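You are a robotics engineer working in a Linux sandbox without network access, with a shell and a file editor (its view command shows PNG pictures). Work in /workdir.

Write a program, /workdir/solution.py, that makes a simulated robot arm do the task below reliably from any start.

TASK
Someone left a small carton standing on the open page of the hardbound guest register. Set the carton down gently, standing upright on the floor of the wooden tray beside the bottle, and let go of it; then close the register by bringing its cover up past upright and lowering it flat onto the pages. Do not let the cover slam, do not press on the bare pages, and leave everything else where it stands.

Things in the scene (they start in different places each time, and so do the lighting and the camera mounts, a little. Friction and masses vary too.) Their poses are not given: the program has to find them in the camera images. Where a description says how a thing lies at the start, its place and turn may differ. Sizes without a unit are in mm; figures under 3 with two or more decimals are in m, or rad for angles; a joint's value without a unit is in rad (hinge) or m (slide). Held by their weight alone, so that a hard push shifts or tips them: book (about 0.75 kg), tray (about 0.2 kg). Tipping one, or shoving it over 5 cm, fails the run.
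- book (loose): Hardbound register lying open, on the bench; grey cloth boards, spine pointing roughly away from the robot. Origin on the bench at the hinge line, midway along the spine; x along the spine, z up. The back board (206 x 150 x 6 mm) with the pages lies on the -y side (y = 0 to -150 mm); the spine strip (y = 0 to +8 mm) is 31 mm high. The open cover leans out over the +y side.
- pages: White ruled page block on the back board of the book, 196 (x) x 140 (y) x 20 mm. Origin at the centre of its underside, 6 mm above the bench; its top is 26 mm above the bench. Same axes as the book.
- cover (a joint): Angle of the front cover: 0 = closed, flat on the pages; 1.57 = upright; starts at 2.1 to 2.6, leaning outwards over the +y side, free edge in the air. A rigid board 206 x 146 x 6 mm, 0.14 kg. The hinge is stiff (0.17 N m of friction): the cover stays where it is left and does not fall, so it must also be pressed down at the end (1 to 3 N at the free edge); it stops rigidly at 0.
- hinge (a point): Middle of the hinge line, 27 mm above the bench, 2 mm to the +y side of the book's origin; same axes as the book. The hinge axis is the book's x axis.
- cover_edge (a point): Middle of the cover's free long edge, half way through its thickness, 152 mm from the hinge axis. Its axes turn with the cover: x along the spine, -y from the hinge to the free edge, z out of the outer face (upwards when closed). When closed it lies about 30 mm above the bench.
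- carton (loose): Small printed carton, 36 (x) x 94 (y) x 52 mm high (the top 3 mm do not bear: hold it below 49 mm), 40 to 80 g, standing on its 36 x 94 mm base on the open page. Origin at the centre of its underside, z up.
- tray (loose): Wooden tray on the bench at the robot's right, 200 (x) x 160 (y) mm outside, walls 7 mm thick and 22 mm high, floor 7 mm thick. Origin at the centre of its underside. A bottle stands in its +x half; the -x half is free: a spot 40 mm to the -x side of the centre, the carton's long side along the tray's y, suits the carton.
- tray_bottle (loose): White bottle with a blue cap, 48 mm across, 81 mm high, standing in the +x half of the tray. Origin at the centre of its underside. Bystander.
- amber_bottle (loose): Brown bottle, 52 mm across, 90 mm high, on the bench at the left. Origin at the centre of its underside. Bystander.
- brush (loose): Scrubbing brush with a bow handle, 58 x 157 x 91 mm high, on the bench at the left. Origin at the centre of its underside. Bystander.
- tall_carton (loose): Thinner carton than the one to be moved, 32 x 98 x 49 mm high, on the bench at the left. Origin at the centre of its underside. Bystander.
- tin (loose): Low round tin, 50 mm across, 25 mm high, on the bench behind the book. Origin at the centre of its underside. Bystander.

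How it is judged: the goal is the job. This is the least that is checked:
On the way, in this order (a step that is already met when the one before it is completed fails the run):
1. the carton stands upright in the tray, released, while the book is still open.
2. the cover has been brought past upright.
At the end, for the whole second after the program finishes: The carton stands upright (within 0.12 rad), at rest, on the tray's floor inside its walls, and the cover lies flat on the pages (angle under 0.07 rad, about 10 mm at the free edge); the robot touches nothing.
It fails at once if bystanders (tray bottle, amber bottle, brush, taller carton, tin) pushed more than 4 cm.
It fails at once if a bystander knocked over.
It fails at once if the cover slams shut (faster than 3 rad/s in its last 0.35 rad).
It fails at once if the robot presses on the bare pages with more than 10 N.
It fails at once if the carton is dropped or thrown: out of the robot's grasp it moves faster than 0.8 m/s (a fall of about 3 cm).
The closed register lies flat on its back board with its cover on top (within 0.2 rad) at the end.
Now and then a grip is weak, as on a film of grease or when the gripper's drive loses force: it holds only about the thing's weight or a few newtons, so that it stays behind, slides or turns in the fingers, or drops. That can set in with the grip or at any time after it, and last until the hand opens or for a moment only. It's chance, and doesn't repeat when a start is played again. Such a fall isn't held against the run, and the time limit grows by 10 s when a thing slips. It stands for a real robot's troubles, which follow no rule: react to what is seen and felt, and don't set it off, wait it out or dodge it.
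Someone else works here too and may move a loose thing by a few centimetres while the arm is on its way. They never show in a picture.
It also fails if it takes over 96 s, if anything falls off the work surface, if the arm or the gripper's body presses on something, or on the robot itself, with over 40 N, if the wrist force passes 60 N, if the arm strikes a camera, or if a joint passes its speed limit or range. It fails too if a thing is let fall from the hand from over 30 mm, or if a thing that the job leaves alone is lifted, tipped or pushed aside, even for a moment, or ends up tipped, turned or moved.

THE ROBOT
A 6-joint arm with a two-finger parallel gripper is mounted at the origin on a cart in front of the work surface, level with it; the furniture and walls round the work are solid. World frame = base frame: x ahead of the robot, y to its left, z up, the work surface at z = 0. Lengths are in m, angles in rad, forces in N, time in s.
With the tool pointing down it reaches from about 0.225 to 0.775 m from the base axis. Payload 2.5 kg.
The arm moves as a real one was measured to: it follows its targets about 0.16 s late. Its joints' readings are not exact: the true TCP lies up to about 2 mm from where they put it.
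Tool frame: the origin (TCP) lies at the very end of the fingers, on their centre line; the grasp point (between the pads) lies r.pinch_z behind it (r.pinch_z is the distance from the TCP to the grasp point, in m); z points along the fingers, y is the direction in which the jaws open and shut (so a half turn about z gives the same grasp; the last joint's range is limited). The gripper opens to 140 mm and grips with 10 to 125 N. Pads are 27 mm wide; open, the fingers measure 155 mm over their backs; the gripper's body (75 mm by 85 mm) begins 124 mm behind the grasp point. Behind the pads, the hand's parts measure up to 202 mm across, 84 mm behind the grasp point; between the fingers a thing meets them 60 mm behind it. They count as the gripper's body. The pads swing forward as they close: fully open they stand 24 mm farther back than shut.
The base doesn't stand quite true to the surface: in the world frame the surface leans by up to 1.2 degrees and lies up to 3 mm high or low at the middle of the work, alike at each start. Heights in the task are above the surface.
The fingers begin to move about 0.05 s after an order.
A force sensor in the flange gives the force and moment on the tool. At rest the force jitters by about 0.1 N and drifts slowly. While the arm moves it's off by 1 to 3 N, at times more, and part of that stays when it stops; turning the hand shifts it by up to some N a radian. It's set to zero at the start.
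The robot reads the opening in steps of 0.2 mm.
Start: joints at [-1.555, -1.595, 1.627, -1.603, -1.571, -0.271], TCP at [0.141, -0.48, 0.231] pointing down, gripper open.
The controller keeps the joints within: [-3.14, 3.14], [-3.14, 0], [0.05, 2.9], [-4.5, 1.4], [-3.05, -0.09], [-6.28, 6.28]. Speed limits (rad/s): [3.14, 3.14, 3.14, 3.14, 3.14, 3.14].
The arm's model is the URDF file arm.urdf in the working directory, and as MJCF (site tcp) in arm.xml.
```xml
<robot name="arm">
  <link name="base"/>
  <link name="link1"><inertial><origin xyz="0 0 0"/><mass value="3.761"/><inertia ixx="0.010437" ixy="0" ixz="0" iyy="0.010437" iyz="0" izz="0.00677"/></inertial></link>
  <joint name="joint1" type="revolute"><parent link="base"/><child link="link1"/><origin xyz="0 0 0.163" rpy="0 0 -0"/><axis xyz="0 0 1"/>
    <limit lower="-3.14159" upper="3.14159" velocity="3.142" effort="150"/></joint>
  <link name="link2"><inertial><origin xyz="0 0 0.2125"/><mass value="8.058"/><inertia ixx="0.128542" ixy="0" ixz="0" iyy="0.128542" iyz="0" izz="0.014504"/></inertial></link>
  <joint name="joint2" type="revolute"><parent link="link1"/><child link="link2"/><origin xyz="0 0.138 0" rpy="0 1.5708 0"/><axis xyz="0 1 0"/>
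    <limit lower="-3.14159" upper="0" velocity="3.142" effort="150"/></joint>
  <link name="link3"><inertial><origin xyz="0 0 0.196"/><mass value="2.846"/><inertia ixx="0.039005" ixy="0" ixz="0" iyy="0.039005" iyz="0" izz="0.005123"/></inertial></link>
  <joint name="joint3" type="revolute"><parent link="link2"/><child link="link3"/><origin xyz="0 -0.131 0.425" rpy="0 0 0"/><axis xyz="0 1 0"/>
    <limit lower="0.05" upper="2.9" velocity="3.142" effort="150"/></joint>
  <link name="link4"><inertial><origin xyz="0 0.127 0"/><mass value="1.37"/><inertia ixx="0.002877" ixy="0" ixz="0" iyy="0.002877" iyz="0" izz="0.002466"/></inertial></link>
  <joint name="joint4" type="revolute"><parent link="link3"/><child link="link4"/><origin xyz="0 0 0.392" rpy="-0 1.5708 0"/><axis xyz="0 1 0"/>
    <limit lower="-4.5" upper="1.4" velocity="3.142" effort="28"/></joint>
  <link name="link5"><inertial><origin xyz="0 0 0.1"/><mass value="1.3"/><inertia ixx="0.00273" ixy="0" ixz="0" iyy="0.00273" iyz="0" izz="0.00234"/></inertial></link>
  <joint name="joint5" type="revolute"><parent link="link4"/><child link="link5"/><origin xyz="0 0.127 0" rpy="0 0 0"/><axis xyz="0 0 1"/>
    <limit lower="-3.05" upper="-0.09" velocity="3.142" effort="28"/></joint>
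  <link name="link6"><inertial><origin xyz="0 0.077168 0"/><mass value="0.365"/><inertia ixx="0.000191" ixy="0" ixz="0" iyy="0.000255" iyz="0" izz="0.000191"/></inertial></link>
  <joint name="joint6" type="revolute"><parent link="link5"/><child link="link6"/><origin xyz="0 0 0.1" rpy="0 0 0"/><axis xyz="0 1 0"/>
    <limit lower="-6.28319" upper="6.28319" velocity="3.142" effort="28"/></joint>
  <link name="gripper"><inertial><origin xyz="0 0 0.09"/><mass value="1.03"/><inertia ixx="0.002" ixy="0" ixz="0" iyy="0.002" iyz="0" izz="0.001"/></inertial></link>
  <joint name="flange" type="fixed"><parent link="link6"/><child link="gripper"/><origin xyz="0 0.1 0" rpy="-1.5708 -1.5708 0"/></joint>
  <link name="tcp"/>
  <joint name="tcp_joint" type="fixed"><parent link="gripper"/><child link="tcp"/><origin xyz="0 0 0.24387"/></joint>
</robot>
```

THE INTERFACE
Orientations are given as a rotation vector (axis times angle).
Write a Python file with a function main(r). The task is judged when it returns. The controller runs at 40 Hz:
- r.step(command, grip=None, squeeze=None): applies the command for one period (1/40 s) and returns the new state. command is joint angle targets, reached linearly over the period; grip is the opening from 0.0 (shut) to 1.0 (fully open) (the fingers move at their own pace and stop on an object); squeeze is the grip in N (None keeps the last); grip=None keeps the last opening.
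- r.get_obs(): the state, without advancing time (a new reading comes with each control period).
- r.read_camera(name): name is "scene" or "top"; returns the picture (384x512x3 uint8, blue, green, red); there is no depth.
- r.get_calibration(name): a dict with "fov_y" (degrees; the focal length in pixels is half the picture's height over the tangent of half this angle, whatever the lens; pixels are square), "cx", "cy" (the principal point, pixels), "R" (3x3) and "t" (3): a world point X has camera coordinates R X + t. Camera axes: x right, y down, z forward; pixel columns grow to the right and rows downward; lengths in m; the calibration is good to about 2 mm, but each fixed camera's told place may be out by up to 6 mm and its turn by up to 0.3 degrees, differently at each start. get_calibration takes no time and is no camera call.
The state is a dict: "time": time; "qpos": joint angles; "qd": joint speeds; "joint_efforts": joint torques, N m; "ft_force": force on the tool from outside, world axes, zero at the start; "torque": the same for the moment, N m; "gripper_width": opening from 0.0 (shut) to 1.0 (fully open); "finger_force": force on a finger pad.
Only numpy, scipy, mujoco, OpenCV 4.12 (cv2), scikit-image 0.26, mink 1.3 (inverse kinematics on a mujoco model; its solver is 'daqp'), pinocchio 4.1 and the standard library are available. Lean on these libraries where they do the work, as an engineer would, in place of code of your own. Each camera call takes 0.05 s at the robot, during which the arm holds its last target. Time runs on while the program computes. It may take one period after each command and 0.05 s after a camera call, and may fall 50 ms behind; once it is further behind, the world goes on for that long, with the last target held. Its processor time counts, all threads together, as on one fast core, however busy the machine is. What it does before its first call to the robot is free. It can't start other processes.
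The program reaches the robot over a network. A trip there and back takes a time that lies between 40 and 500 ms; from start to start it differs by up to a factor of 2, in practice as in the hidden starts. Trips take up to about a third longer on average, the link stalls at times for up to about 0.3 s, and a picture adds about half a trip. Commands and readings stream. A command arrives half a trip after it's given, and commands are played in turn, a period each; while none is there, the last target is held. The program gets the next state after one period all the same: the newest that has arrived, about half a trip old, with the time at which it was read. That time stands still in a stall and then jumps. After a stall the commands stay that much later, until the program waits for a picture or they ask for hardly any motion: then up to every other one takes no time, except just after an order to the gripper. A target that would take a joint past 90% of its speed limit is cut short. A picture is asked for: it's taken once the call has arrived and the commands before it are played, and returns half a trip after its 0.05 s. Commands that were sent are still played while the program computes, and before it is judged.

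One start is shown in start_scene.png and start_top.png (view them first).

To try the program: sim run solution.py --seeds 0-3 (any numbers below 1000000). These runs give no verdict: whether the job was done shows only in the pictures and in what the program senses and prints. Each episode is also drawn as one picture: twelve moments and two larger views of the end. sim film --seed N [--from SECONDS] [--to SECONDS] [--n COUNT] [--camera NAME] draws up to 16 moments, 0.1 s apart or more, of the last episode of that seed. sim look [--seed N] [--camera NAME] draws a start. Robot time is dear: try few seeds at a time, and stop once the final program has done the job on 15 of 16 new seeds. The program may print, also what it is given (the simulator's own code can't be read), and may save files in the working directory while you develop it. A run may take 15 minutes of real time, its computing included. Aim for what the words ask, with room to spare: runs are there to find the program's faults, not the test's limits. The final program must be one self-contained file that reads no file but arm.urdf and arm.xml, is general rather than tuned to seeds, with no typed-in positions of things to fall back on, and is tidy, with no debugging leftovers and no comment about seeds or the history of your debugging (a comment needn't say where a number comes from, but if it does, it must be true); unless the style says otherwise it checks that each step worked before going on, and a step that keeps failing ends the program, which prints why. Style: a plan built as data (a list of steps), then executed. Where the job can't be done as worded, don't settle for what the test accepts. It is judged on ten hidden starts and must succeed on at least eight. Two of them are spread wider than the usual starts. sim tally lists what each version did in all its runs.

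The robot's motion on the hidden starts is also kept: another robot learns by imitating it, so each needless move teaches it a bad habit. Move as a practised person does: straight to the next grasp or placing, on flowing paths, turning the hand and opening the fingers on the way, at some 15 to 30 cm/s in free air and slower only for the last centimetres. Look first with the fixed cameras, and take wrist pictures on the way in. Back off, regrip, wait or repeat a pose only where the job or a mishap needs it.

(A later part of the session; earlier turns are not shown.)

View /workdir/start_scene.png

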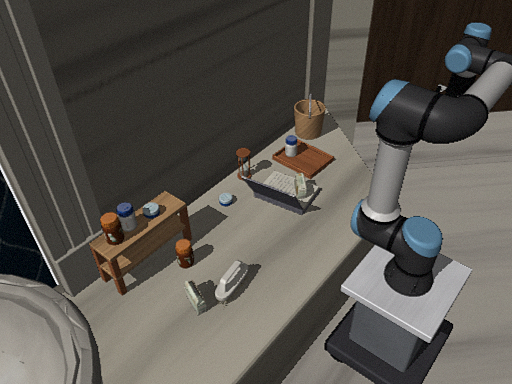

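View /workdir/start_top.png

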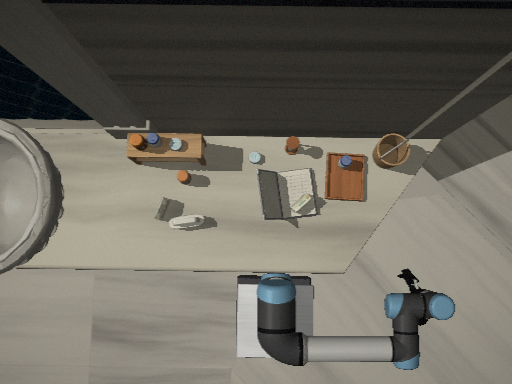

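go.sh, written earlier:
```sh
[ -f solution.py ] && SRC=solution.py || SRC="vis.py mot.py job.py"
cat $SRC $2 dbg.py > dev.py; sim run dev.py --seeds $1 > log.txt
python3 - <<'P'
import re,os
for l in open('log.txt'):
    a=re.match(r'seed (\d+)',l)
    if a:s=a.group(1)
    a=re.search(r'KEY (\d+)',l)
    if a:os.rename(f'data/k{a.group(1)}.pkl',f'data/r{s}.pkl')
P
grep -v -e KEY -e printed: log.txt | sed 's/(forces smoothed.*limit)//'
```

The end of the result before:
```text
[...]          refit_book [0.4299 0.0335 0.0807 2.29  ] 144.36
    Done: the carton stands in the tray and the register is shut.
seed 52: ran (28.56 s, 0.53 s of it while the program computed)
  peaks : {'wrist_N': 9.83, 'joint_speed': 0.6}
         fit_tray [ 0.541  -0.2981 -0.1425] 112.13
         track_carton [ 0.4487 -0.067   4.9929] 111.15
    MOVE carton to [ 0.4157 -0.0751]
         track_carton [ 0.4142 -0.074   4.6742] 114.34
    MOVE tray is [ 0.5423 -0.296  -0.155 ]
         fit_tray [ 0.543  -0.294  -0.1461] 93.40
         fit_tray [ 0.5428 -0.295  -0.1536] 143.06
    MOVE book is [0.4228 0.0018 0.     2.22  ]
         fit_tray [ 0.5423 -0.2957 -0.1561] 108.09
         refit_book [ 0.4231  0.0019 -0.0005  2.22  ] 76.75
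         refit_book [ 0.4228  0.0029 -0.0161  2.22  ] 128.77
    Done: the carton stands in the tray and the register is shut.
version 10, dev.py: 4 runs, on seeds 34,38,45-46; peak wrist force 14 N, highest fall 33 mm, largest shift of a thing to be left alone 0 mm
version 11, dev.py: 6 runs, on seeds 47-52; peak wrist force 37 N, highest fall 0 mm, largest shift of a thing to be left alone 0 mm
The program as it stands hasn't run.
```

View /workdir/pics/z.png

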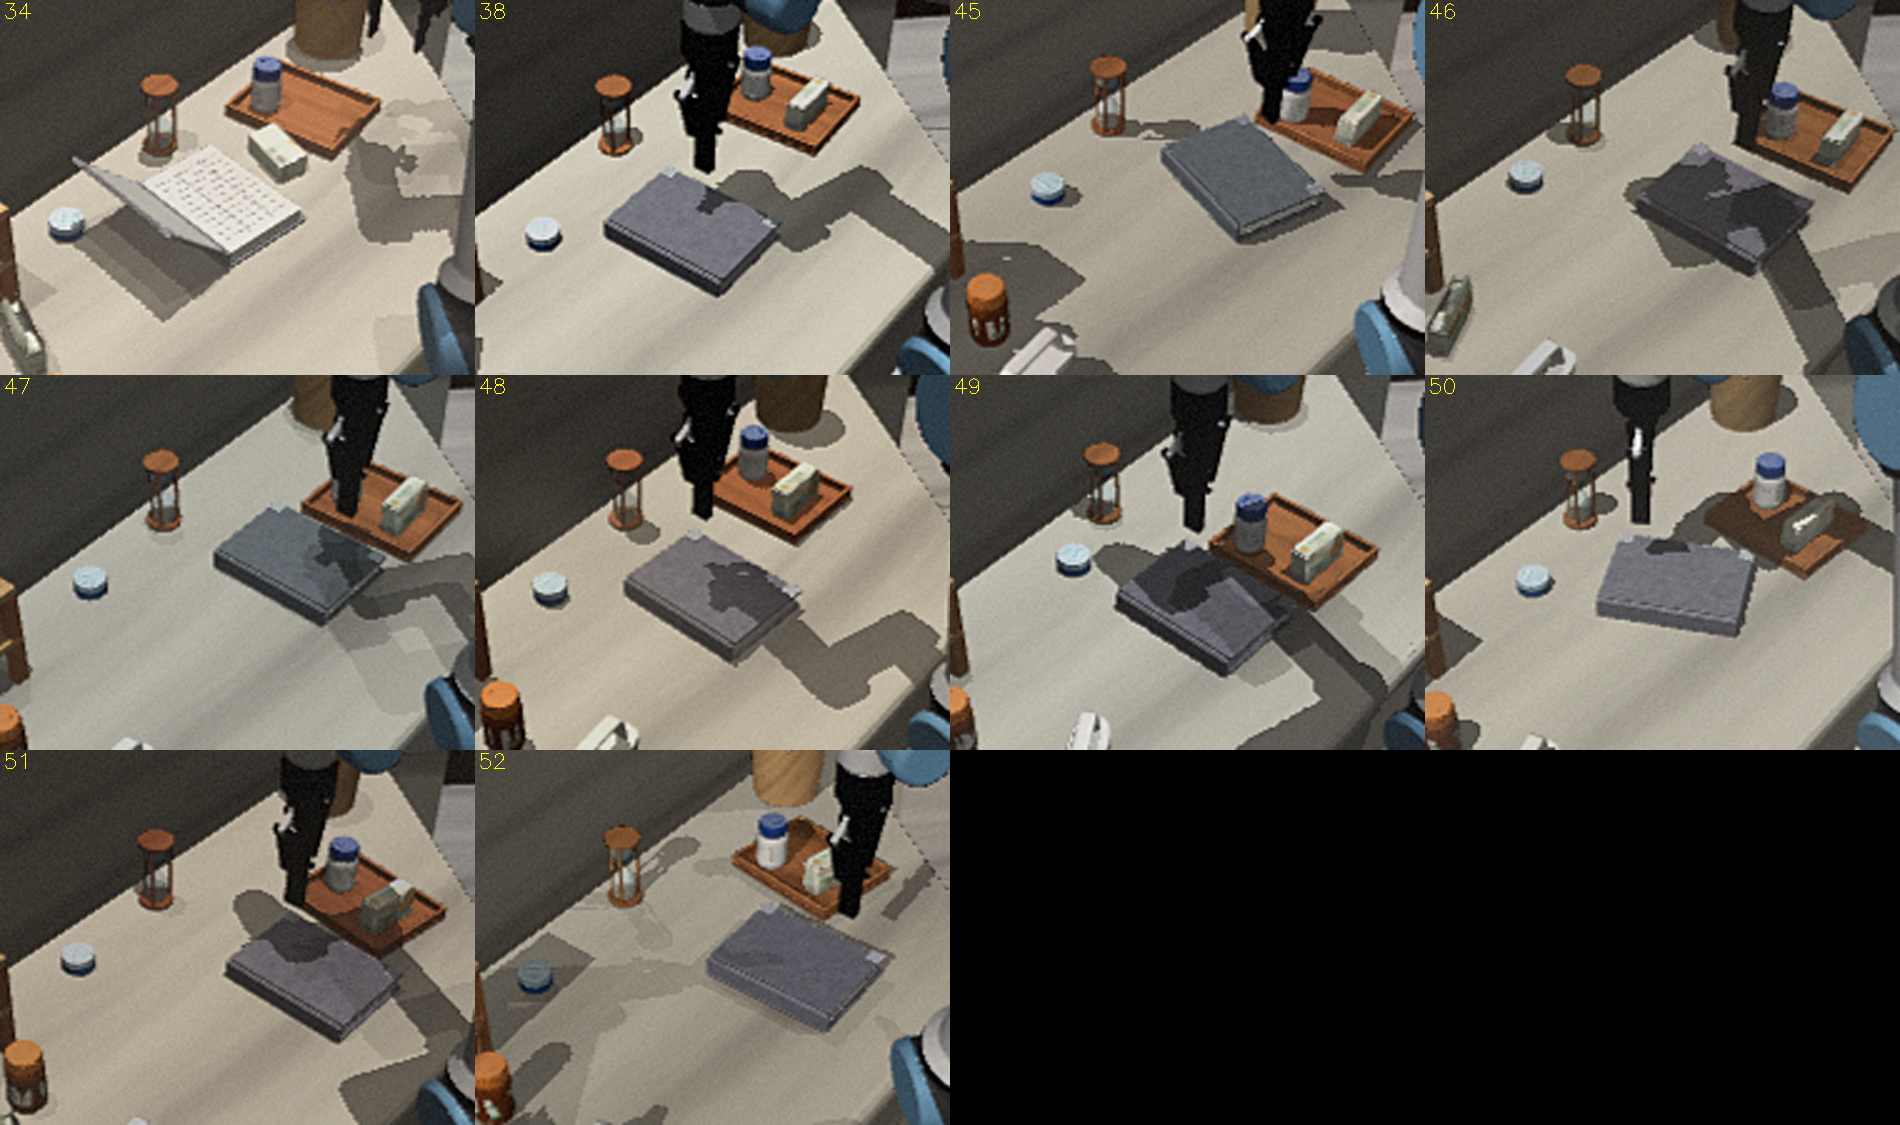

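```bash
cd /workdir; python3 - <<'E'
import pickle,numpy as np
D=pickle.load(open('data/r48.pkl','rb'));L=np.array(D['log']);i=L[:,9].argmax();print([round(l['t'],1) for l in D['looks']],L[i,[0,4,5,6,9]].round(3),L[i-70:i+5:3,11].round(0))
E
cat > ex4.py <<'E'
_n=[]
def _sw(j):
    if _n:return j.swing_cover()
    _n.append(1);f=j.arm.follow;k=[42,56,70][len(open('data/cnt').read())%3];open('data/cnt','a').write('x')
    j.arm.follow=lambda p,**kw:f(p[:k]);j.swing_cover();j.arm.follow=f;raise StepFailed('injected %d'%k)
PLAN[11]=PLAN[11]._replace(action=_sw)
E
bash go.sh 53-55 ex4.py | grep -E '^seed.*(ran|stop)|peaks|failed|Stopp|Done|rror|refit'; sed -n 1,490p solution.py; awk 'length>120' solution.py
```

```text
[0.8, 4.6, 10.1, 13.9, 14.4, 21.7, 22.3, 28.9] [7.9580e+00 5.1000e-01 9.0000e-03 4.4000e-02 3.5803e+01] [ 0. 10. 10. 10. 10. 10.  8.  8.  7.  7.  7. 12. 12. 12. 12. 12. 12. 12.
 12. 12. 15. 15. 15. 16.  0.]
seed 53: ran (50.81 s, 1.44 s of it while the program computed)
  peaks : {'wrist_N': 9.21, 'joint_speed': 0.45}
         refit_book [0.4596 0.1152 0.4    2.5875] 97.53
    'swing cover' failed: injected 56
         refit_book [0.4674 0.1043 0.4094 2.5875] 111.36
         refit_book [ 0.446   0.1618  0.3619 -0.0994] 29.50
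         refit_book [ 0.4673  0.1043  0.4119 -0.0994] 84.57
    'press cover' failed: the shut cover was not felt under the fingers
         refit_book [ 0.467   0.1043  0.4025 -0.0994] 143.28
         refit_book [ 0.4457  0.1615  0.365  -0.1031] 29.87
         refit_book [ 0.4666  0.1037  0.415  -0.1031] 83.20
    'press cover' failed: the shut cover was not felt under the fingers
         refit_book [ 0.4666  0.104   0.4056 -0.1031] 142.37
         refit_book [ 0.446   0.1618  0.3619 -0.105 ] 29.73
         refit_book [ 0.467   0.104   0.4119 -0.105 ] 84.14
    'press cover' failed: the shut cover was not felt under the fingers
    Stopping: 'press cover' failed 3 times
seed 54: ran (46.48 s, 4.39 s of it while the program computed)
  peaks : {'wrist_N': 16.43, 'joint_speed': 0.67}
         refit_book [0.5249 0.019  0.1594 2.535 ] 71.10
    'swing cover' failed: injected 70
         refit_book [ 0.5337 -0.0238  0.1781  2.535 ] 88.85
    'check carton' failed: the carton does not stand in the tray
         refit_book [ 0.5335 -0.0238  0.1781 -0.1406] 121.20
    'sight tray' failed: the carton slipped from the fingers
         refit_book [ 0.5328 -0.0238  0.1812 -0.1406] 119.20
    'check carton' failed: the carton does not stand in the tray
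         refit_book [ 0.5328 -0.0238  0.1812 -0.1406] 122.07
    'check carton' failed: the carton does not stand in the tray
    Stopping: 'check carton' failed 3 times
seed 55: ran (57.2 s, 1.52 s of it while the program computed)
  peaks : {'wrist_N': 16.81, 'joint_speed': 0.43}
         refit_book [0.4061 0.148  0.3031 2.13  ] 61.61
    'swing cover' failed: injected 42
         refit_book [0.4083 0.1436 0.3156 2.13  ] 112.36
         refit_book [ 0.3929  0.2035  0.2625 -0.1369] 33.25
         refit_book [ 0.4066  0.142   0.3313 -0.1369] 82.09
    'press cover' failed: the shut cover was not felt under the fingers
         refit_book [ 0.4075  0.1439  0.3156 -0.1369] 148.72
         refit_book [ 0.3929  0.2035  0.2625 -0.1369] 32.81
         refit_book [ 0.4066  0.142   0.3313 -0.1369] 81.32
    'press cover' failed: the shut cover was not felt under the fingers
         refit_book [ 0.4075  0.1439  0.3156 -0.1369] 150.74
         refit_book [ 0.3932  0.2039  0.2563 -0.1369] 32.34
         refit_book [ 0.4066  0.142   0.3313 -0.1369] 81.29
    'press cover' failed: the shut cover was not felt under the fingers
    Stopping: 'press cover' failed 3 times
"""Move the carton from the open register into the tray, then shut the register.

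Book, tray and carton are found by matching their outlines to the two fixed cameras, and
each is looked at again just before the hand commits to it. The cover is swung over with
the shut fingers and pressed home by feel. PLAN, at the end, lists the steps.
"""
import collections
import itertools

import cv2
import mink
import mujoco
import numpy as np
from scipy.ndimage import uniform_filter1d
from scipy.spatial.transform import Rotation

cv2.setNumThreads(1)

# ---------------------------------------------------------------- the things
PAGE_TOP = 0.026
PAGE_MIDDLE = np.array([0.0, -0.074, PAGE_TOP])
HINGE = np.array([0.0, 0.002, 0.027])      # in the book's frame
COVER_FACE = 0.006                         # hinge axis to the cover's outer face
COVER_REACH = 0.152                        # hinge axis to free edge
CARTON = np.array([0.036, 0.094, 0.052])
CARTON_SEEN = np.array([0.030, 0.089, 0.050])   # the box its printed edges outline
CARTON_DOT = np.array([0.0, 0.031, 0.025])      # orange dot on its top, from its centre
TRAY = np.array([0.200, 0.160, 0.022])
TRAY_FLOOR = TRAY_WALL = 0.007
BOTTLE_TOP = TRAY_FLOOR + 0.081
SURFACE = np.array([0.0026, -0.0109, -0.0060])  # bench height and its slopes in x, y; measured by touch


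def bench_z(x, y):
    return SURFACE[0] + SURFACE[1] * x + SURFACE[2] * y


def rot_z(angle):
    c, s = np.cos(angle), np.sin(angle)
    o = np.zeros_like(c)
    return np.stack([c, -s, o, s, c, o, o, o, o + 1], -1).reshape(np.shape(angle) + (3, 3))


def to_world(poses, points):
    """Points (M, 3) or (N, M, 3) of a thing on the bench at poses (N, [x, y, yaw])."""
    x, y = poses[:, 0], poses[:, 1]
    return points @ rot_z(-poses[:, 2]) + np.stack([x, y, bench_z(x, y)], -1)[:, None]


def grid(*axes):
    return np.stack(np.meshgrid(*axes, indexing="ij"), -1).reshape(-1, len(axes))


def span(centre, half, step):
    n = int(round(half / step))
    return centre + step * np.arange(-n, n + 1)


def climb(score, start, steps, halvings=3):
    """Pattern search for the maximum of a score that rates many poses at once."""
    moves = grid(*[[0, -s, s] if s else [0] for s in steps])
    best = np.array(start, float)
    for _ in range(40):
        values = score(best + moves)
        i = int(np.argmax(values))
        best += moves[i]
        if i == 0:
            if halvings == 0:
                break
            moves, halvings = moves / 2, halvings - 1
    return best, float(values[i])


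def best_few(score, poses, steps, count):
    """The best-rated poses that are not neighbours of each other."""
    values = np.concatenate([score(poses[i:i + 1000]) for i in range(0, len(poses), 1000)])
    for _ in range(count):
        best = poses[np.argmax(values)]
        values[np.all(np.abs(poses - best) <= np.multiply(steps, 1.5), 1)] = -np.inf
        yield best


def search(score, poses, steps, tries=4):
    """Rate a grid of poses and refine the best few: the winner, and its score."""
    return max((climb(score, start, np.divide(steps, 2)) for start in best_few(score, poses, steps, tries)),
               key=lambda result: result[1])


def blur(image, sigma):
    return cv2.GaussianBlur(image, (0, 0), sigma)


class View:
    """A picture, its calibration and the feature maps that models are matched to."""

    def __init__(self, image, calibration, shift, arm):
        self.image = image
        self.R, self.t = np.array(calibration["R"]), np.array(calibration["t"])
        self.shift = shift      # shared, so that later corrections apply to this picture too
        self.focal = image.shape[0] / 2 / np.tan(np.radians(calibration["fov_y"]) / 2)
        self.centre = np.array([calibration["cx"], calibration["cy"]])
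        self.clear = np.ones(image.shape[:2], np.float32)      # 0 where the arm hides the scene
        for a, b, radius in arm:
            depth = min((self.R @ p + self.t)[2] for p in (a, b))
            ends = np.rint(self.project(np.array([a, b]))).astype(int).tolist()
            cv2.line(self.clear, *ends, 0, int(2 * radius * self.focal / depth) + 1)
        log = np.log(blur(image.astype(np.float32), 0.7) + 12)
        blue, green, red = cv2.split(log)
        self.light = (blue + green + red) / 3
        self.yellow = (green + red) / 2 - blue                 # colour ratios ignore shadows
        self.red = red - green
        self.edges = self.edge_map() * self.clear[..., None]
        self.lines = self.line_map() * self.clear[..., None]
        spots = cv2.morphologyEx(red - blue, cv2.MORPH_TOPHAT, np.ones((7, 7)))
        spots = blur(spots, 0.8) - blur(spots, 2.5)
        self.spots = spots / (np.abs(spots) + 0.08) * self.clear

    @property
    def eye(self):
        return np.append(self.shift, 0) - self.R.T @ self.t

    def edge_map(self):
        """Saturated edge strength, times cosine and sine of twice the normal's angle."""
        xx = yy = xy = 0
        for channel in (self.light, 2.5 * self.yellow):
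            dx, dy = (cv2.Sobel(channel, -1, *d, scale=1 / 8) for d in ((1, 0), (0, 1)))
            xx, yy, xy = xx + dx * dx, yy + dy * dy, xy + dx * dy
        size = np.sqrt(xx + yy) + 1e-6
        return cv2.merge([xx - yy, 2 * xy]) / (size * (size + 0.08))[..., None]

    def line_map(self):
        """The same for thin dark, bluish lines: the rims of the book's cloth boards."""
        channel = self.light + 2.5 * np.minimum(self.yellow, np.median(self.yellow[::4, ::4]) + 0.1)
        xx, yy, xy = (cv2.Sobel(channel, -1, *d, scale=1 / 4) for d in ((2, 0), (0, 2), (1, 1)))
        depth = cv2.morphologyEx(channel, cv2.MORPH_BLACKHAT, np.ones((5, 5)))
        gain = depth / (depth + 0.25) * (xx + yy > 0) / (np.hypot(xx - yy, 2 * xy) + 0.02)
        return blur(cv2.merge([xx - yy, 2 * xy]) * gain[..., None], 0.7)

    def project(self, points):
        p = ((points.reshape(-1, 3) - self.eye) @ self.R.T).reshape(points.shape)
        return (p[..., :2] / p[..., 2:] * self.focal + self.centre).astype(np.float32)

    def locate(self, pixels, height):
        """The points seen at these pixels, at a height above the bench."""
        rays = np.c_[(np.reshape(pixels, (-1, 2)) - self.centre) / self.focal,
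                     np.ones(np.size(pixels) // 2)] @ self.R
        up = np.array([-SURFACE[1], -SURFACE[2], 1])
        return self.eye + rays * ((SURFACE[0] + height - self.eye @ up) / (rays @ up))[:, None]

    @staticmethod
    def sample(image, pixels):
        flat = np.ascontiguousarray(pixels).reshape(len(pixels), -1, 2)
        values = cv2.remap(image, flat, None, cv2.INTER_LINEAR)
        return values.reshape(pixels.shape[:-1] + image.shape[2:])

    def support(self, features, a, b, count):
        """Feature strength summed along the pixel segments a-b, each (N, S, 2)."""
        d = b - a
        along = (np.arange(count, dtype=np.float32) + 0.5) / count
        f = sum(self.sample(features, a + d * u) for u in along) / count
        dx, dy = d[..., 0], d[..., 1]
        return (f[..., 0] * (dy * dy - dx * dx) - f[..., 1] * 2 * dx * dy) / (np.hypot(dx, dy) + 1e-3)


# ---------------------------------------------------------------- the book: x, y, yaw, cover angle
def cover_axes(angle):
    """In the book's frame: from the hinge to the free edge, and out of the outer face."""
    c, s = np.cos(angle), np.sin(angle)
    return np.stack([0 * c, -c, s], -1), np.stack([0 * c, s, c], -1)


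def book_corners(poses):
    """Both ends of: hinge line, cover's free edge, back board's long sides, page's long sides."""
    out, normal = cover_axes(poses[:, 3])
    sides = [(HINGE, 0.1005), (HINGE + (COVER_REACH - 0.002) * out + 0.002 * normal, 0.1005),
             ([0, -0.004, 0.005], 0.1005), ([0, -0.1475, 0.005], 0.1005),
             ([0, -0.004, PAGE_TOP], 0.098), ([0, -0.144, PAGE_TOP], 0.098)]
    return to_world(poses, np.stack([np.broadcast_to(np.add(p, [x, 0, 0]), out.shape)
                                     for p, half in sides for x in (-half, half)], 1))


def book_score(views, poses):
    corners = book_corners(poses)
    total = 0
    for name, view in views.items():
        p = view.project(corners)
        rims = view.support(view.lines, p[:, [0, 2, 0, 1, 4, 5, 6]], p[:, [1, 3, 2, 3, 6, 7, 7]], 24)
        if name == "top":
            total = total + rims.sum(1)
        else:       # from the side the pages hide the two far rims, and show their own edges
            edges = view.support(view.edges, p[:, [8, 9, 10]], p[:, [10, 11, 11]], 24)
            total = total + 0.6 * rims[:, :5].sum(1) + edges.sum(1)
    return total


def refit_book(views, guess):
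    """Find the book again within a few centimetres of where it was."""
    poses = grid(span(guess[0], 0.055, 0.005), span(guess[1], 0.055, 0.005), span(guess[2], 0.25, 0.05), guess[3:])
    return search(lambda p: book_score(views, p), poses, [0.005, 0.005, 0.05, 0])


def find_book(top):
    """Search all of the bench within reach for the outline of the open book."""
    cell, n = 0.004, 130
    plane = grid(span(0, n * cell, cell), span(0, n * cell, cell), [PAGE_TOP])[[0, 2 * n, -1, -1 - 2 * n]]
    square = np.float32([[0, 0], [2 * n, 0], [2 * n, 2 * n], [0, 2 * n]])
    bench = np.zeros_like(top.clear)
    cv2.fillConvexPoly(bench, top.project(grid([0.18, 0.85], [-0.55, 0.55], [0])[[0, 1, 3, 2]]).astype(np.int32), 1)
    lines = blur(top.lines, 0.8) * bench[..., None]
    candidates = []
    for yaw in span(0, 1.3, 0.05):
        frame = np.array([[0.5, 0.0, yaw]])
        p = top.project(to_world(frame, plane))[0]
        dx, dy = (p[3] - p[0]) / np.linalg.norm(p[3] - p[0])
        aligned = cv2.warpPerspective(lines @ np.float32([dy * dy - dx * dx, -2 * dx * dy]),
                                      cv2.getPerspectiveTransform(p, square), (2 * n + 1,) * 2)
        long, short = cv2.blur(aligned, (1, 49)), -cv2.blur(aligned, (35, 1))
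        fit = (1.5 * long + np.roll(long, 37, 1) + np.roll(short, (25, 19), (0, 1))
               + np.roll(short, (-25, 19), (0, 1)) + np.roll(cv2.dilate(long, np.ones((1, 27))), -24, 1))
        for _ in range(2):
            i, j = np.unravel_index(np.argmax(fit), fit.shape)
            x, y, _ = to_world(frame, np.array([[(i - n) * cell, (j - n) * cell - HINGE[1], 0]]))[0, 0]
            candidates.append((fit[i, j], x, y, yaw))
            fit[max(i - 8, 0):i + 9, max(j - 8, 0):j + 9] = 0
    poses = np.vstack([grid(span(x, cell, cell), span(y, cell, cell), [yaw], span(2.3, 0.52, 0.04))
                       for _, x, y, yaw in sorted(candidates)[-8:]])
    return search(lambda p: book_score({"top": top}, p), poses, [cell, cell, 0.05, 0.04])


# ---------------------------------------------------------------- the tray: x, y, yaw
def box_corners(size):
    return grid(*[[-0.5, 0.5]] * 3) * size


def wood_map(view):
    return np.clip((view.red - np.median(view.red[::4, ::4])) / 0.4, 0, 1)


def fit_tray(views, guess):
    """Match the tray's silhouette to the wood-coloured pixels."""
    corners = box_corners(TRAY) + [0, 0, TRAY[2] / 2]
    along = np.linspace(0.05, 0.95, 20, dtype=np.float32)[:, None]
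    outlines = [(view, wood_map(view), cv2.convexHull(view.project(to_world(guess[None], corners))[0],
                                                      returnPoints=False).ravel()) for view in views.values()]

    def score(poses, offsets):
        total = 0
        for view, wood, hull in outlines:
            a = view.project(to_world(poses, corners[hull]))
            d = np.roll(a, -1, 1) - a
            length = np.linalg.norm(d, axis=-1)
            inward = (d[..., ::-1] * np.float32([-1, 1]) / length[..., None])[:, :, None]
            p = a[:, :, None] + d[:, :, None] * along
            for k in offsets:
                inner, outer = p + k * inward, p - k * inward
                step = np.maximum(view.sample(wood, inner) - view.sample(wood, outer), 0)
                step *= view.sample(view.clear, inner) * view.sample(view.clear, outer)
                total = total + (step.mean(2) * length).sum(1) / len(offsets)
        return total

    rough, _ = climb(lambda p: score(p, (2, 5, 9, 14)), guess, [0.012, 0.012, 0.1], 2)
    return climb(lambda p: score(p, (1, 2)), rough, [0.002, 0.002, 0.02])


def find_tray(top):
    """The wood-coloured patch of the tray's size."""
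    mask = cv2.morphologyEx((wood_map(top) > 0.45).astype(np.uint8), cv2.MORPH_OPEN, np.ones((3, 3)))
    fits = []
    for contour in cv2.findContours(mask, cv2.RETR_EXTERNAL, cv2.CHAIN_APPROX_NONE)[0]:
        outline = top.locate(contour, TRAY[2])[:, :2].astype(np.float32)
        (x, y), (w, h), angle = cv2.minAreaRect(outline)
        if 0.5 < cv2.contourArea(outline) / (TRAY[0] * TRAY[1]) < 2.5 and np.hypot(x, y) < 1 and y < 0.1:
            yaw = (np.radians(angle) + np.pi / 4) % (np.pi / 2) - np.pi / 4
            fits += [fit_tray({"top": top}, np.array([x, y, a])) for a in (yaw, 0.0)]
    return max(fits, key=lambda fit: fit[1], default=(None, 0))


# ---------------------------------------------------------------- the carton: x, y, yaw
BOX_SIGNS = grid(*[[-1, 1]] * 3)
BOX_EDGES = np.array([(i, j) for i, j in itertools.combinations(range(8), 2) if i ^ j in (1, 2, 4)])
BOX_NORMALS = np.vstack([np.eye(3), -np.eye(3)])
EDGE_FACES = (BOX_NORMALS @ BOX_SIGNS[BOX_EDGES].sum(1).T == 2).astype(np.float32)


def carton_score(views, centres, turns):
    """How well the carton's visible edges and its orange dot fit, for centres and rotations."""
    points = np.vstack([box_corners(CARTON_SEEN), CARTON_DOT]) @ turns.transpose(0, 2, 1) + centres[:, None]
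    total = 0
    for view in views.values():
        p = view.project(points)
        sight = view.eye - centres[:, None]
        facing = (sight @ turns)[:, 0] @ BOX_NORMALS.T / np.linalg.norm(sight, axis=2)
        shown = np.clip(facing / 0.25, 0, 1)
        support = view.support(view.edges, p[:, BOX_EDGES[:, 0]], p[:, BOX_EDGES[:, 1]], 7)
        total = (total + (support * np.minimum(shown @ EDGE_FACES, 1)).sum(1)
                 + 20 * shown[:, 2] * view.sample(view.spots, p[:, 8:])[:, 0])
    return total


def standing(poses, floor, lean=(0, 0)):
    """Centres and rotations of the carton standing at these poses, `floor` above the bench."""
    z = bench_z(poses[:, 0], poses[:, 1]) + floor + CARTON_SEEN[2] / 2
    return np.c_[poses[:, :2], z], Rotation.from_rotvec([*lean, 0]).as_matrix() @ rot_z(poses[:, 2])


def poses_round(near, radius, step, yaws):
    poses = grid(span(near[0], radius, step), span(near[1], radius, step), yaws)
    return poses[np.linalg.norm(poses[:, :2] - near[:2], axis=1) <= radius]


def find_carton(views, near, radius, floor):
    """Search round a point for the standing carton."""
    poses = poses_round(near, radius, 0.006, np.arange(36) * np.pi / 18)
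    return search(lambda p: carton_score(views, *standing(p, floor)), poses, [0.006, 0.006, 0.17], tries=8)


def find_fallen_carton(views, near):
    """Search round a point for the carton, standing, leaning or lying: (centre, rotation), and the fit."""
    top = views["top"]
    foreign = blur(((wood_map(top) > 0.5) | (top.yellow < -0.2)).astype(np.float32), 2.5)   # tray, bottle's cap

    def score(poses):       # x, y, z, yaw, pitch, roll
        return carton_score(views, poses[:, :3], Rotation.from_euler("ZXY", poses[:, 3:]).as_matrix())

    places = poses_round(near, 0.15, 0.008, [0.05])
    places = places[top.sample(foreign, top.project(places[None]))[0] < 0.35]
    flat = np.vstack([places * [1, 1, 0] + [0, 0, yaw] for yaw in np.arange(30) * np.pi / 15])
    fits = []
    for height, pitch, roll in ((0.028, 0, 0), (0.051, 0, 0), (0.04, 0.3, 0), (0.04, -0.3, 0),
                                (0.02, 0, np.pi / 2), (0.036, 0, np.pi / 2)):
        lie = Rotation.from_euler("XY", [pitch, roll]).as_matrix()
        z = bench_z(*near[:2]) + height
        for x, y, yaw in best_few(lambda p: carton_score(views, np.insert(p[:, :2], 2, z, 1), rot_z(p[:, 2]) @ lie),
                                  flat, [0.012, 0.012, 0.3], 4):
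            fits.append(climb(score, [x, y, z, yaw, pitch, roll], [0.004] * 3 + [0.1, 0.1, 0.15], 2))
    pose, fit = max(fits, key=lambda result: result[1])
    return (pose[:3], Rotation.from_euler("ZXY", pose[3:]).as_matrix()), fit


def track_carton(before, now, pose, floor, lean):
    """Find the carton again by the colours of its print, which shadows leave alone."""
    def colours(view, poses, points):
        centres, turns = standing(poses, floor, lean)
        values = view.sample(cv2.merge([view.yellow, view.red]),
                             view.project(points @ turns.transpose(0, 2, 1) + centres[:, None]))
        values = (values - values.mean(1, keepdims=True)).reshape(len(poses), -1)
        return values / (np.linalg.norm(values, axis=1, keepdims=True) + 1e-6)

    centre, turn = standing(pose[None], floor, lean)
    sight = (before.eye - centre[0]) @ turn[0]
    points = np.vstack([grid(*[[n * size / 2] if n else span(0, size / 2 - 0.006, 0.005)
                               for n, size in zip(normal, CARTON_SEEN)])
                        for normal in BOX_NORMALS if normal @ sight > 0.25 * np.linalg.norm(sight)])
    pattern = colours(before, pose[None], points)[0]

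    def score(poses):
        outline = carton_score({"scene": now}, *standing(poses, floor, lean))
        return outline + 60 * colours(now, poses, points) @ pattern

    if colours(now, pose[None], points)[0] @ pattern > 0.85:
        return climb(score, pose, [0.002, 0.002, 0.05])
    return search(score, poses_round(pose, 0.066, 0.005, span(pose[2], 0.6, 0.15)), [0.005, 0.005, 0.15])


def fit_held_carton(views, tcp, yaw, tip_height):
    """How far the held carton has slid down and turned; and how much better that fits than no slip."""
    def score(slips):
        centres = tcp + np.outer(CARTON_SEEN[2] / 2 - tip_height - slips[:, 0], [0, 0, 1])
        turns = rot_z(yaw) @ Rotation.from_euler("x", slips[:, 1:2]).as_matrix() @ rot_z(slips[:, 2])
        return carton_score(views, centres, turns)

    slip, fit = search(score, grid(np.arange(-0.003, 0.031, 0.003), span(0, 0.8, 0.1), [0, np.pi]), [0.003, 0.1, 0])
    return slip[:2], fit - score(grid(span(0, 0.004, 0.002), span(0, 0.06, 0.03), [0, np.pi])).max()


# ---------------------------------------------------------------- the fingers
def finger_setback(opening):
    """How far behind the TCP the fingertips stand: they swing on 100 mm links."""
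    return 0.1 * (0.999 - np.sqrt(1 - (opening / 0.2 - 0.05) ** 2))


def finger_corners(tcp, opening):
    """The corners of the two tapered fingertips, for a 4 x 4 TCP frame."""
    shape = np.array([(x, opening / 2 + y * thick, -back - finger_setback(opening))
                      for back, thick in ((0, 0.006), (0.06, 0.012)) for x in (-0.0135, 0.0135) for y in (0, 1)])
    return [shape * [1, side, 1] @ tcp[:3, :3].T + tcp[:3, 3] for side in (-1, 1)]


def finger_offset(view, tcp, opening):
    """How far, horizontally, the black fingertips appear from where they are; and the match."""
    zoom, half, reach = 4, 36, 7
    origin = np.rint(view.project(tcp[:3, 3])).astype(int) - half
    shape = np.zeros((2 * half * zoom,) * 2, np.uint8)
    upper = np.zeros_like(shape)
    for corners in finger_corners(tcp, opening):
        for canvas, back in ((shape, 0), (upper, 0.06)):
            p = (view.project(corners - back * tcp[:3, 2]) - origin + 0.5) * zoom - 0.5
            cv2.fillConvexPoly(canvas, cv2.convexHull(np.rint(p).astype(np.int32)), 1)
    margin = np.ones((5 * zoom + 1,) * 2)
    mask = cv2.dilate(shape, margin) * (1 - cv2.dilate(upper, margin) * (1 - shape))
    x, y = origin - reach
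    patch = view.image[y:y + 2 * (half + reach), x:x + 2 * (half + reach)].max(2).astype(np.float32)
    dark = cv2.resize(np.exp(-np.maximum(patch - np.percentile(patch, 10), 0) / 60), None, fx=zoom, fy=zoom)
    match = np.nan_to_num(cv2.matchTemplate(dark.astype(np.float32), shape.astype(np.float32),
                                            cv2.TM_CCOEFF_NORMED, mask=mask.astype(np.float32)), posinf=0)
    _, quality, _, best = cv2.minMaxLoc(match)
    seen = view.project(tcp[:3, 3]) + np.divide(best, zoom) - reach
    return (view.locate(seen, tcp[2, 3] - bench_z(*tcp[:2, 3]))[0] - tcp[:3, 3])[:2], quality


# ---------------------------------------------------------------- the arm
PERIOD = 1 / 40
LAG = 0.15                  # of the arm behind its targets
STROKE = 0.140
FAST, ACCELERATION = 0.28, 0.8
TURN_RADIUS = 0.17          # a turn of the hand is paced like an arc of this radius
BUMP = 10.0                 # a sudden force of this size is a collision


class StepFailed(Exception):
    pass


def hand_pose(position, yaw, lean=(0, 0)):
    """A pose is the TCP, the heading of the jaws, and a horizontal rotation vector."""
    return np.r_[position, yaw, lean]


def raised(pose, height):
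    return pose + [0, 0, height, 0, 0, 0]


def hand_rotation(pose):
    down = np.array([[0, 1, 0], [1, 0, 0], [0, 0, -1]])
    return Rotation.from_rotvec([*pose[4:6], 0]).as_matrix() @ rot_z(pose[3]) @ down


def nearest_turn(yaw, reference):
    """Of the headings a half turn apart, the one nearest the reference."""
    return reference + (yaw - reference + np.pi / 2) % np.pi - np.pi / 2


def rounded_path(points, radius):
    """Dense poses along the polyline, its corners rounded off."""
    points = np.array(points)
    lengths = np.linalg.norm(np.diff(points[:, :3], axis=0), axis=1) + 1e-9
    u = np.linspace(0, 1, 40)[:, None]
    pieces, here = [], points[0]
    for i in range(1, len(points) - 1):
        corner = points[i]
        a = corner + (points[i - 1] - corner) * min(radius / lengths[i - 1], 0.5)
        b = corner + (points[i + 1] - corner) * min(radius / lengths[i], 0.5)
        pieces += [here + u * (a - here), (1 - u) ** 2 * a + 2 * u * (1 - u) * corner + u ** 2 * b]
        here = b
    return np.vstack(pieces + [here + u * (points[-1] - here)])


def pace(path, speeds):
    """One pose per period along the path, from rest to rest, within its speed limits."""
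    d = np.diff(path, axis=0)
    ds = np.maximum(np.linalg.norm(d[:, :3], axis=1), TURN_RADIUS * np.linalg.norm(d[:, 3:], axis=1)) + 1e-9
    v = np.array(np.broadcast_to(speeds, len(path)))
    v[0] = v[-1] = 0
    for i in range(len(ds)):
        v[i + 1] = min(v[i + 1], np.sqrt(v[i] ** 2 + 2 * ACCELERATION * ds[i]))
    for i in reversed(range(len(ds))):
        v[i] = min(v[i], np.sqrt(v[i + 1] ** 2 + 2 * ACCELERATION * ds[i]))
    times = np.r_[0, np.cumsum(2 * ds / (v[1:] + v[:-1]))]
    ticks = np.arange(-PERIOD, times[-1] + 3 * PERIOD, PERIOD)
    poses = np.column_stack([np.interp(ticks, times, column) for column in path.T])
    return uniform_filter1d(poses, 5, axis=0, mode="nearest")


class Arm:
    def __init__(self, r):
        self.r = r
        model = mujoco.MjModel.from_xml_path("arm.xml")
        self.target, self.measured = mink.Configuration(model), mink.Configuration(model)
        self.task = mink.FrameTask("tcp", "site", position_cost=1.0, orientation_cost=0.3)
        self.limits = [mink.ConfigurationLimit(model)]
        self.state = r.get_obs()
        self.unloaded = self.state["ft_force"]
        self.forces = collections.deque([self.unloaded] * 24, maxlen=24)
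        self.target.update(self.state["qpos"])
        tcp = self.target.get_transform_frame_to_world("tcp", "site").as_matrix()
        self.pose = hand_pose(tcp[:3, 3], np.arctan2(tcp[1, 1], tcp[0, 1]))

    def command(self, pose, opening=None, squeeze=None):
        rotation = mink.SO3.from_matrix(hand_rotation(pose))
        self.task.set_target(mink.SE3.from_rotation_and_translation(rotation, pose[:3]))
```

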